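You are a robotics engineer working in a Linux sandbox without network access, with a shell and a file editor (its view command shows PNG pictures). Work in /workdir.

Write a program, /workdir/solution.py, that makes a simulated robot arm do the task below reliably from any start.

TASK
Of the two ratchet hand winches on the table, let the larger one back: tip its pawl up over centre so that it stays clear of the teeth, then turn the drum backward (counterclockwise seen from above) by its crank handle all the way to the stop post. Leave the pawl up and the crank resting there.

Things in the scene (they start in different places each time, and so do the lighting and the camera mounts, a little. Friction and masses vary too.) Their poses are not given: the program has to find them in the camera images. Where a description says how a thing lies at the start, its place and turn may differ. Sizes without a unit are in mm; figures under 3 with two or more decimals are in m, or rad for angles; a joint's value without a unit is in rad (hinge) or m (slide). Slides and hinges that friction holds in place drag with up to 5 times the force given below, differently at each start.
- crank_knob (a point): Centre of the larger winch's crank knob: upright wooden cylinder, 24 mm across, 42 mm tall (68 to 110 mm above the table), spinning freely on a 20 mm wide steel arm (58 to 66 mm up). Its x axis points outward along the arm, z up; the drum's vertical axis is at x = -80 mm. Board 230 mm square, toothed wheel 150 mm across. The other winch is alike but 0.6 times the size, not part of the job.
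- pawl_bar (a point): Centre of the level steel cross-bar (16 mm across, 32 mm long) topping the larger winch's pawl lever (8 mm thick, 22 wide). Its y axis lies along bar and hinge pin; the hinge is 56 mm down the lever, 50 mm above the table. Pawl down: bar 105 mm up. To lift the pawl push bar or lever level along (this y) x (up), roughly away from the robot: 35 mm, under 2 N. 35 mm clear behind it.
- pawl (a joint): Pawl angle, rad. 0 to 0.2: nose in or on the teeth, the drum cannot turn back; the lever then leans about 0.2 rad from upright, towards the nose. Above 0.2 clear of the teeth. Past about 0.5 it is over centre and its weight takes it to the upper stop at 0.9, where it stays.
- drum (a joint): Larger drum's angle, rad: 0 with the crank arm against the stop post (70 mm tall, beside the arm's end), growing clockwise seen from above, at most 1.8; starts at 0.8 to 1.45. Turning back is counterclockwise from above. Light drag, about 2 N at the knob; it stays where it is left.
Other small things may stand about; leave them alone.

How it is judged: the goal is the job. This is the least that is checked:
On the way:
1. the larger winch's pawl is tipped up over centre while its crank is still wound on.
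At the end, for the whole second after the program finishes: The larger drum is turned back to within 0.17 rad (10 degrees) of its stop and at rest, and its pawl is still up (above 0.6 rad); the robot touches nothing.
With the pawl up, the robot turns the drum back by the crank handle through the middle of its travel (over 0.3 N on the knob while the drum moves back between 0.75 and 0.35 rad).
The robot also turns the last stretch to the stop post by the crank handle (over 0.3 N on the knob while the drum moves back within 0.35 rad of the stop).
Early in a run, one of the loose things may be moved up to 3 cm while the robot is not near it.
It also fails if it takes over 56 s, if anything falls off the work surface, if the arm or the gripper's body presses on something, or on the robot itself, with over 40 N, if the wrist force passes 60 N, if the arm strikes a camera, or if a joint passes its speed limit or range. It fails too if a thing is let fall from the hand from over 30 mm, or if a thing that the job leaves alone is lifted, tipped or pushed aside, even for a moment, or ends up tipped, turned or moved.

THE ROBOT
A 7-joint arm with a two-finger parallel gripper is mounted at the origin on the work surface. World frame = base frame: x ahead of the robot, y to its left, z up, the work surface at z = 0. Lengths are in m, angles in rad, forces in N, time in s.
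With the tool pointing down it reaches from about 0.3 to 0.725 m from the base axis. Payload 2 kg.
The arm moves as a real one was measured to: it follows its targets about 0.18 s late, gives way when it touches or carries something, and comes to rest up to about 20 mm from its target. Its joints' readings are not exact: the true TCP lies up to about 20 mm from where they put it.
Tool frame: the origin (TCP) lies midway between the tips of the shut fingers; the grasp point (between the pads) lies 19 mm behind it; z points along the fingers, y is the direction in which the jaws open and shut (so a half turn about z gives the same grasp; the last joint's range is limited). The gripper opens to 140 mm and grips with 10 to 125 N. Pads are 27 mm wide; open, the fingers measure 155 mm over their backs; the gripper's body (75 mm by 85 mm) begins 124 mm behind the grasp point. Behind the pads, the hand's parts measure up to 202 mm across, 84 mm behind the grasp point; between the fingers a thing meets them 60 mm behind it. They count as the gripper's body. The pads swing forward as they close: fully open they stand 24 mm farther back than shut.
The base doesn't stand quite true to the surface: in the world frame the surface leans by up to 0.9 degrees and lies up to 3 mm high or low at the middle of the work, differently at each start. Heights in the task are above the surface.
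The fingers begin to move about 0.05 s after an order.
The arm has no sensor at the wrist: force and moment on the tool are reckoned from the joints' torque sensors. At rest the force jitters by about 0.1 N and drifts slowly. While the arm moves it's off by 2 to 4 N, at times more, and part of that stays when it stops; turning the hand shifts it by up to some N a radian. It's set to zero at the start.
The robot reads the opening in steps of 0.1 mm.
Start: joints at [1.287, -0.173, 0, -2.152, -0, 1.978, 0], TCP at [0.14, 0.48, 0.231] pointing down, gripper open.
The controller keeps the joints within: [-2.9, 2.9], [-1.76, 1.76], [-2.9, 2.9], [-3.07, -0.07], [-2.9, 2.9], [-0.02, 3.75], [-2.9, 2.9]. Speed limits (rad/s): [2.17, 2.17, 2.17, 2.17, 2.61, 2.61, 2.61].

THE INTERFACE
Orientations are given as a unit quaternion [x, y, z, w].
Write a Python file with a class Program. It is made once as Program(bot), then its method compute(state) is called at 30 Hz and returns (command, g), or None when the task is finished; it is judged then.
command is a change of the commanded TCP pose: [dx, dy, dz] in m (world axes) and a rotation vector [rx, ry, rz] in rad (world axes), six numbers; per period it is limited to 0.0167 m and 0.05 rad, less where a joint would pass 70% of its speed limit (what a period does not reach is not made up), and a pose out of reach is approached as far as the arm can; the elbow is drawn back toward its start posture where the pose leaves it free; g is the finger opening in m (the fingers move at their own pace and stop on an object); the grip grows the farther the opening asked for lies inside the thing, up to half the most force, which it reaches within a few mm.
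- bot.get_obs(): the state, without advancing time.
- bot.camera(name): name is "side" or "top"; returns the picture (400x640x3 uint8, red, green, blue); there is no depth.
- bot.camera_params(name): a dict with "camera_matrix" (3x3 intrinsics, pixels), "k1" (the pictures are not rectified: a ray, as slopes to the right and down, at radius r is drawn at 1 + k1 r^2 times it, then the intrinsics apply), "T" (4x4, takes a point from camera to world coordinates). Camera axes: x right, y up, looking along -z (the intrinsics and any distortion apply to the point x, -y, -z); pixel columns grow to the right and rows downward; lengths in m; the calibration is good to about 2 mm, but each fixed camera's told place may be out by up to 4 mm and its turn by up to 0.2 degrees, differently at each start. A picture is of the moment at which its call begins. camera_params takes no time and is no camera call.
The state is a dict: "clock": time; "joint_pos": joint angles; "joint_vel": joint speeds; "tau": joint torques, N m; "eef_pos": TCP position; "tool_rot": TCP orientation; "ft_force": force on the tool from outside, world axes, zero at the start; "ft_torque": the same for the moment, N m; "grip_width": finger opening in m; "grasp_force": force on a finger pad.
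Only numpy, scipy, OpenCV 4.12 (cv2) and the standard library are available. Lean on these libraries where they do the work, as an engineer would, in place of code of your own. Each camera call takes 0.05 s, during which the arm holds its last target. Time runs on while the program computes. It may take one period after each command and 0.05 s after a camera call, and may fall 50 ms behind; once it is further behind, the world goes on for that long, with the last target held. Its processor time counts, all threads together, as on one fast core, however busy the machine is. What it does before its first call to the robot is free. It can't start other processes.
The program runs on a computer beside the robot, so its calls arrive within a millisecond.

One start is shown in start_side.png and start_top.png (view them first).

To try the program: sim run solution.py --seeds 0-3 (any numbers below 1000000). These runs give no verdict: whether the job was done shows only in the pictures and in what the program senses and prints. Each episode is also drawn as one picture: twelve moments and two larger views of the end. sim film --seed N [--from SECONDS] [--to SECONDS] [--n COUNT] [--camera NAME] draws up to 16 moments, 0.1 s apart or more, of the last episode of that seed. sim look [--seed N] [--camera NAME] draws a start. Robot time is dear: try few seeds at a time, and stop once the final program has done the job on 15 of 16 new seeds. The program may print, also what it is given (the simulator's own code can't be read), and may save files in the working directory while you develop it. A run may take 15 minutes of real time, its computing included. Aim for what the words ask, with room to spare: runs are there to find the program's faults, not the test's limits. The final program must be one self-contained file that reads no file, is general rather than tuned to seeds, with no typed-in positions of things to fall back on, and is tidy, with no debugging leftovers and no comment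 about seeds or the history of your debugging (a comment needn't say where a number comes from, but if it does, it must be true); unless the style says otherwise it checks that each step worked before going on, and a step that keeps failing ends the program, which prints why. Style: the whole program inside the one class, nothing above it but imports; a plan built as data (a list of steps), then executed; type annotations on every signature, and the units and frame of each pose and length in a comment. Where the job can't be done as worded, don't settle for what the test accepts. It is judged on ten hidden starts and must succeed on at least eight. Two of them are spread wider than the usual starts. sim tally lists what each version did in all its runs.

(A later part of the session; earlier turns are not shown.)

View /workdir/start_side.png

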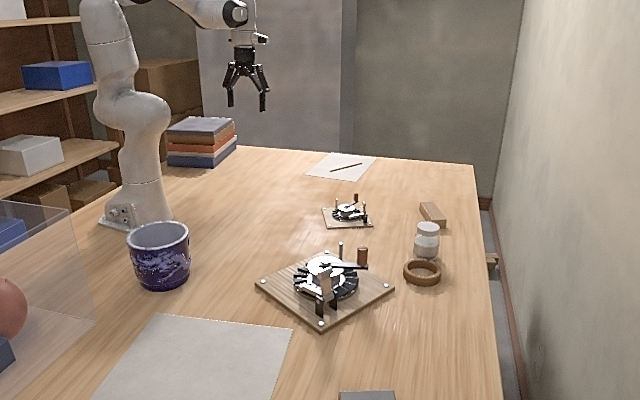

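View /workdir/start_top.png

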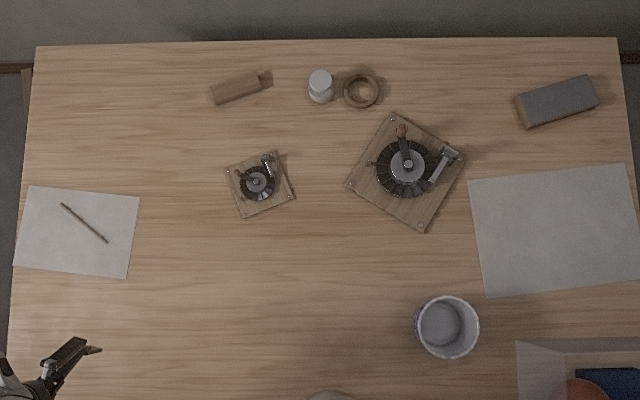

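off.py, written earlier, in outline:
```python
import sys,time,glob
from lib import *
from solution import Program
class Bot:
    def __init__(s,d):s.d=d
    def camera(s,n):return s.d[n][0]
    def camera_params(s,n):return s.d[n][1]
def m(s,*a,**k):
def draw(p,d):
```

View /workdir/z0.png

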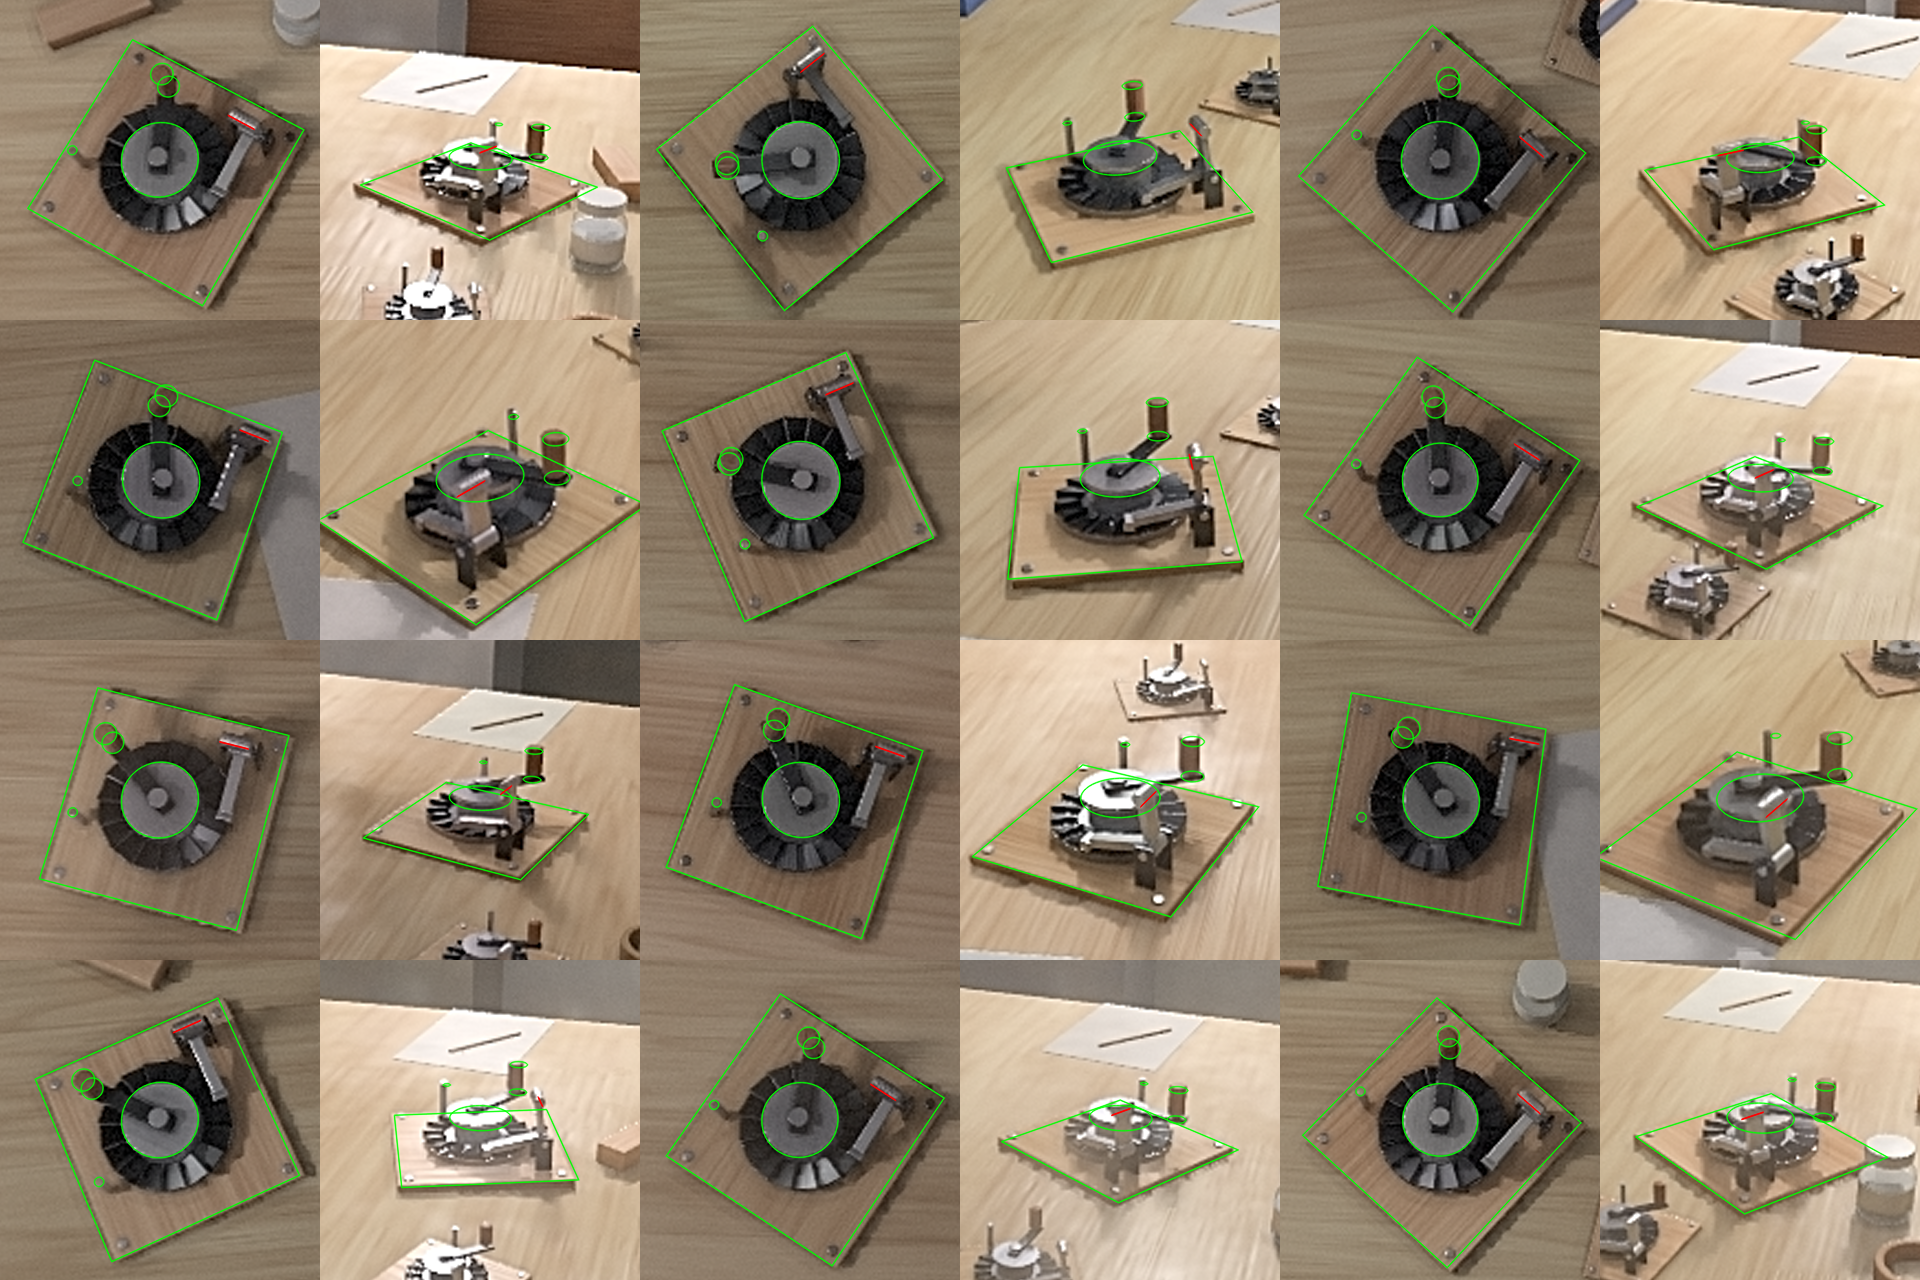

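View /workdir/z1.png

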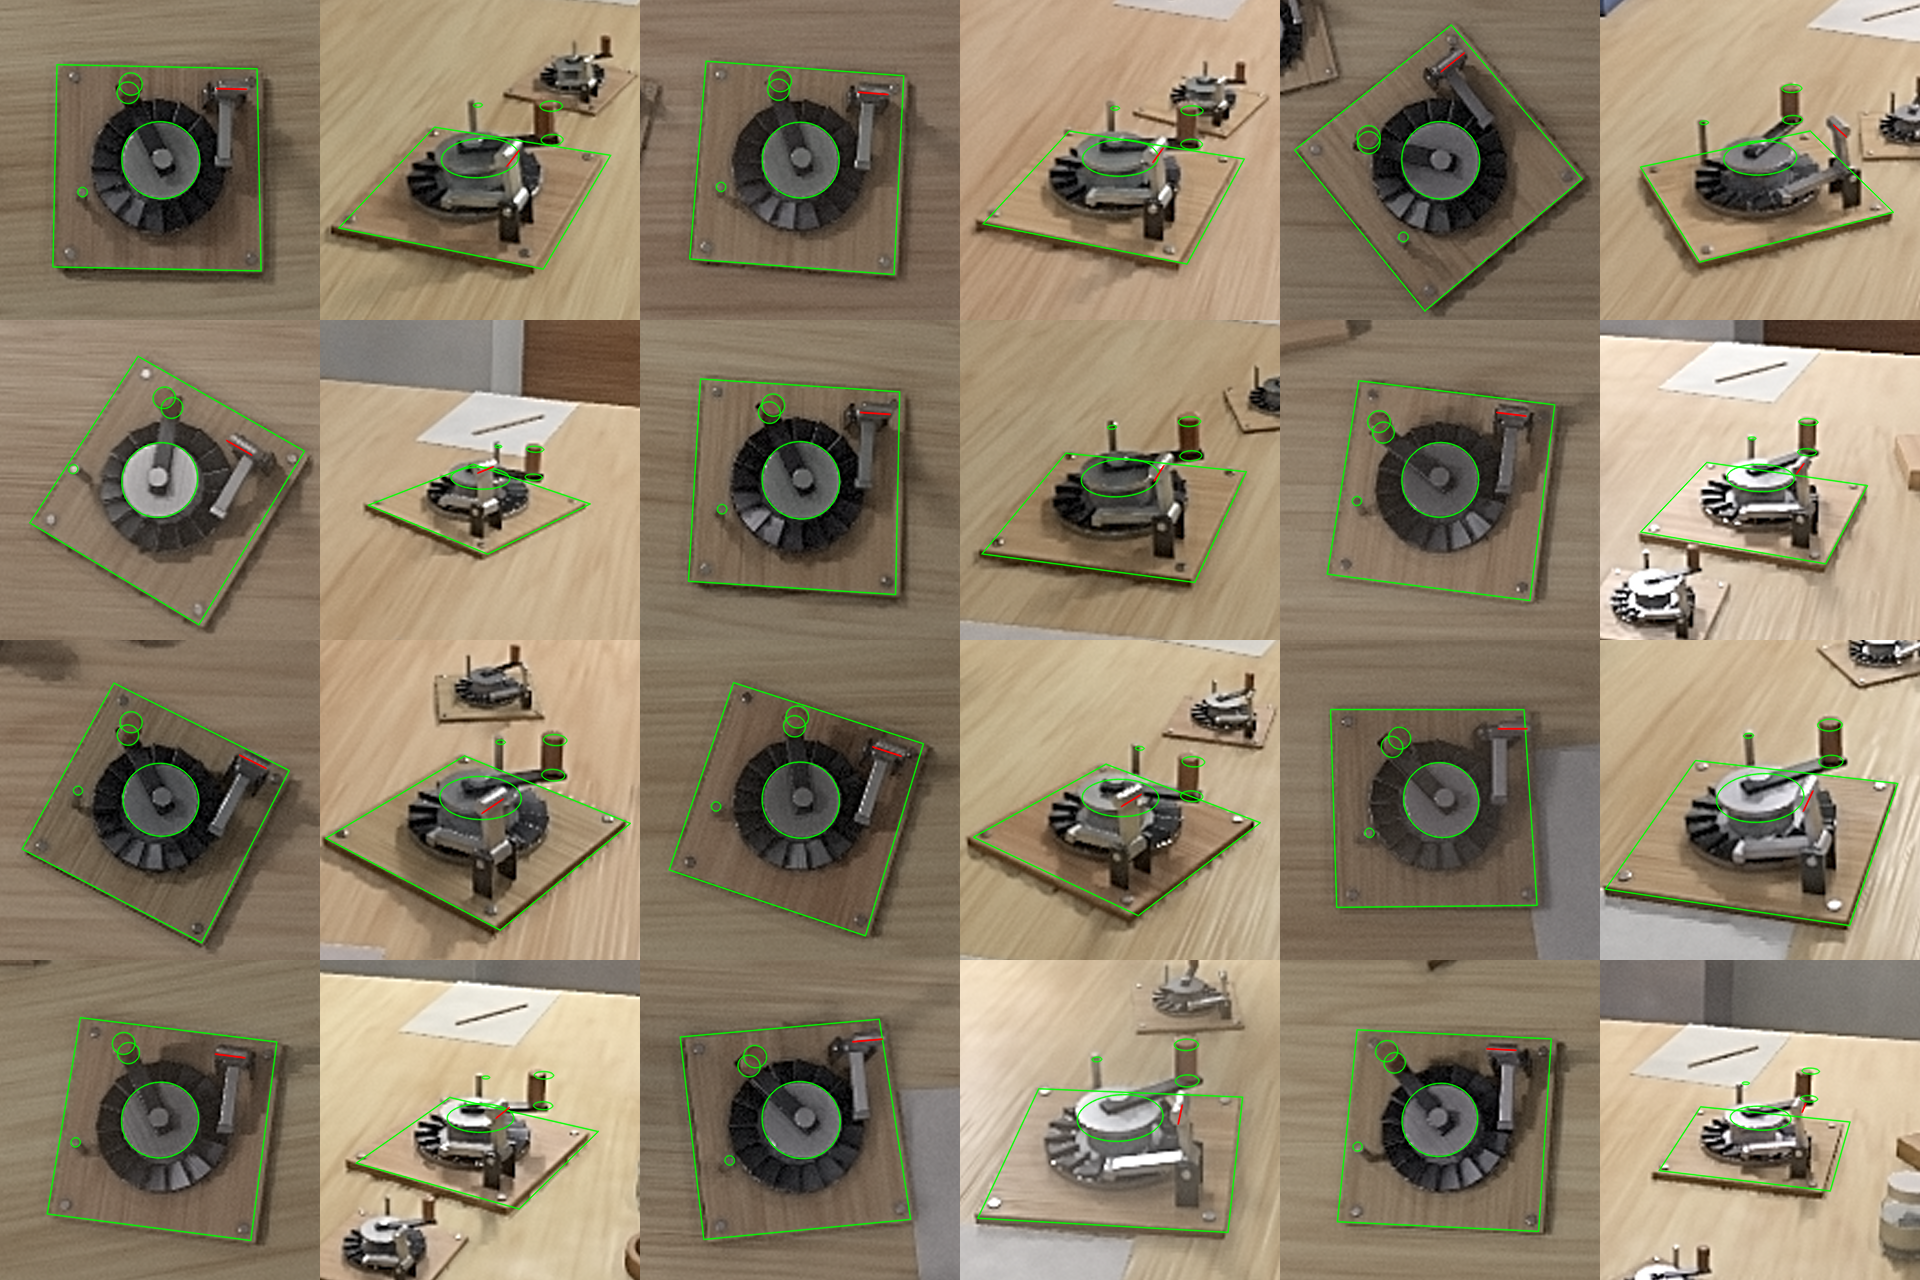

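```bash
cd /workdir; cat > c.py <<'E'
from off import *
O=[]
for i in range(24):
    d=load(i);p=Program(Bot(d));p.look();p.locate_winch();o=[]
    for n,v in (('top',p.top),('side',p.side)):
        c=v.project(p.knob(p.drum,.09));z=4
        M_=np.c_[np.eye(2)*z,80-c*z]
        o.append(cv2.warpAffine(d[n][0][...,::-1].copy(),M_,(160,160),flags=cv2.INTER_CUBIC))
        o.append(cv2.cvtColor(np.clip(cv2.warpAffine(v.redness,M_,(160,160))*1000,0,255).astype('u1'),8))
    O.append(np.hstack(o))
cv2.imwrite('z.png',np.vstack([np.hstack(O[j*3:j*3+3]) for j in range(8)]))
E
python3 c.py
```

View /workdir/z.png

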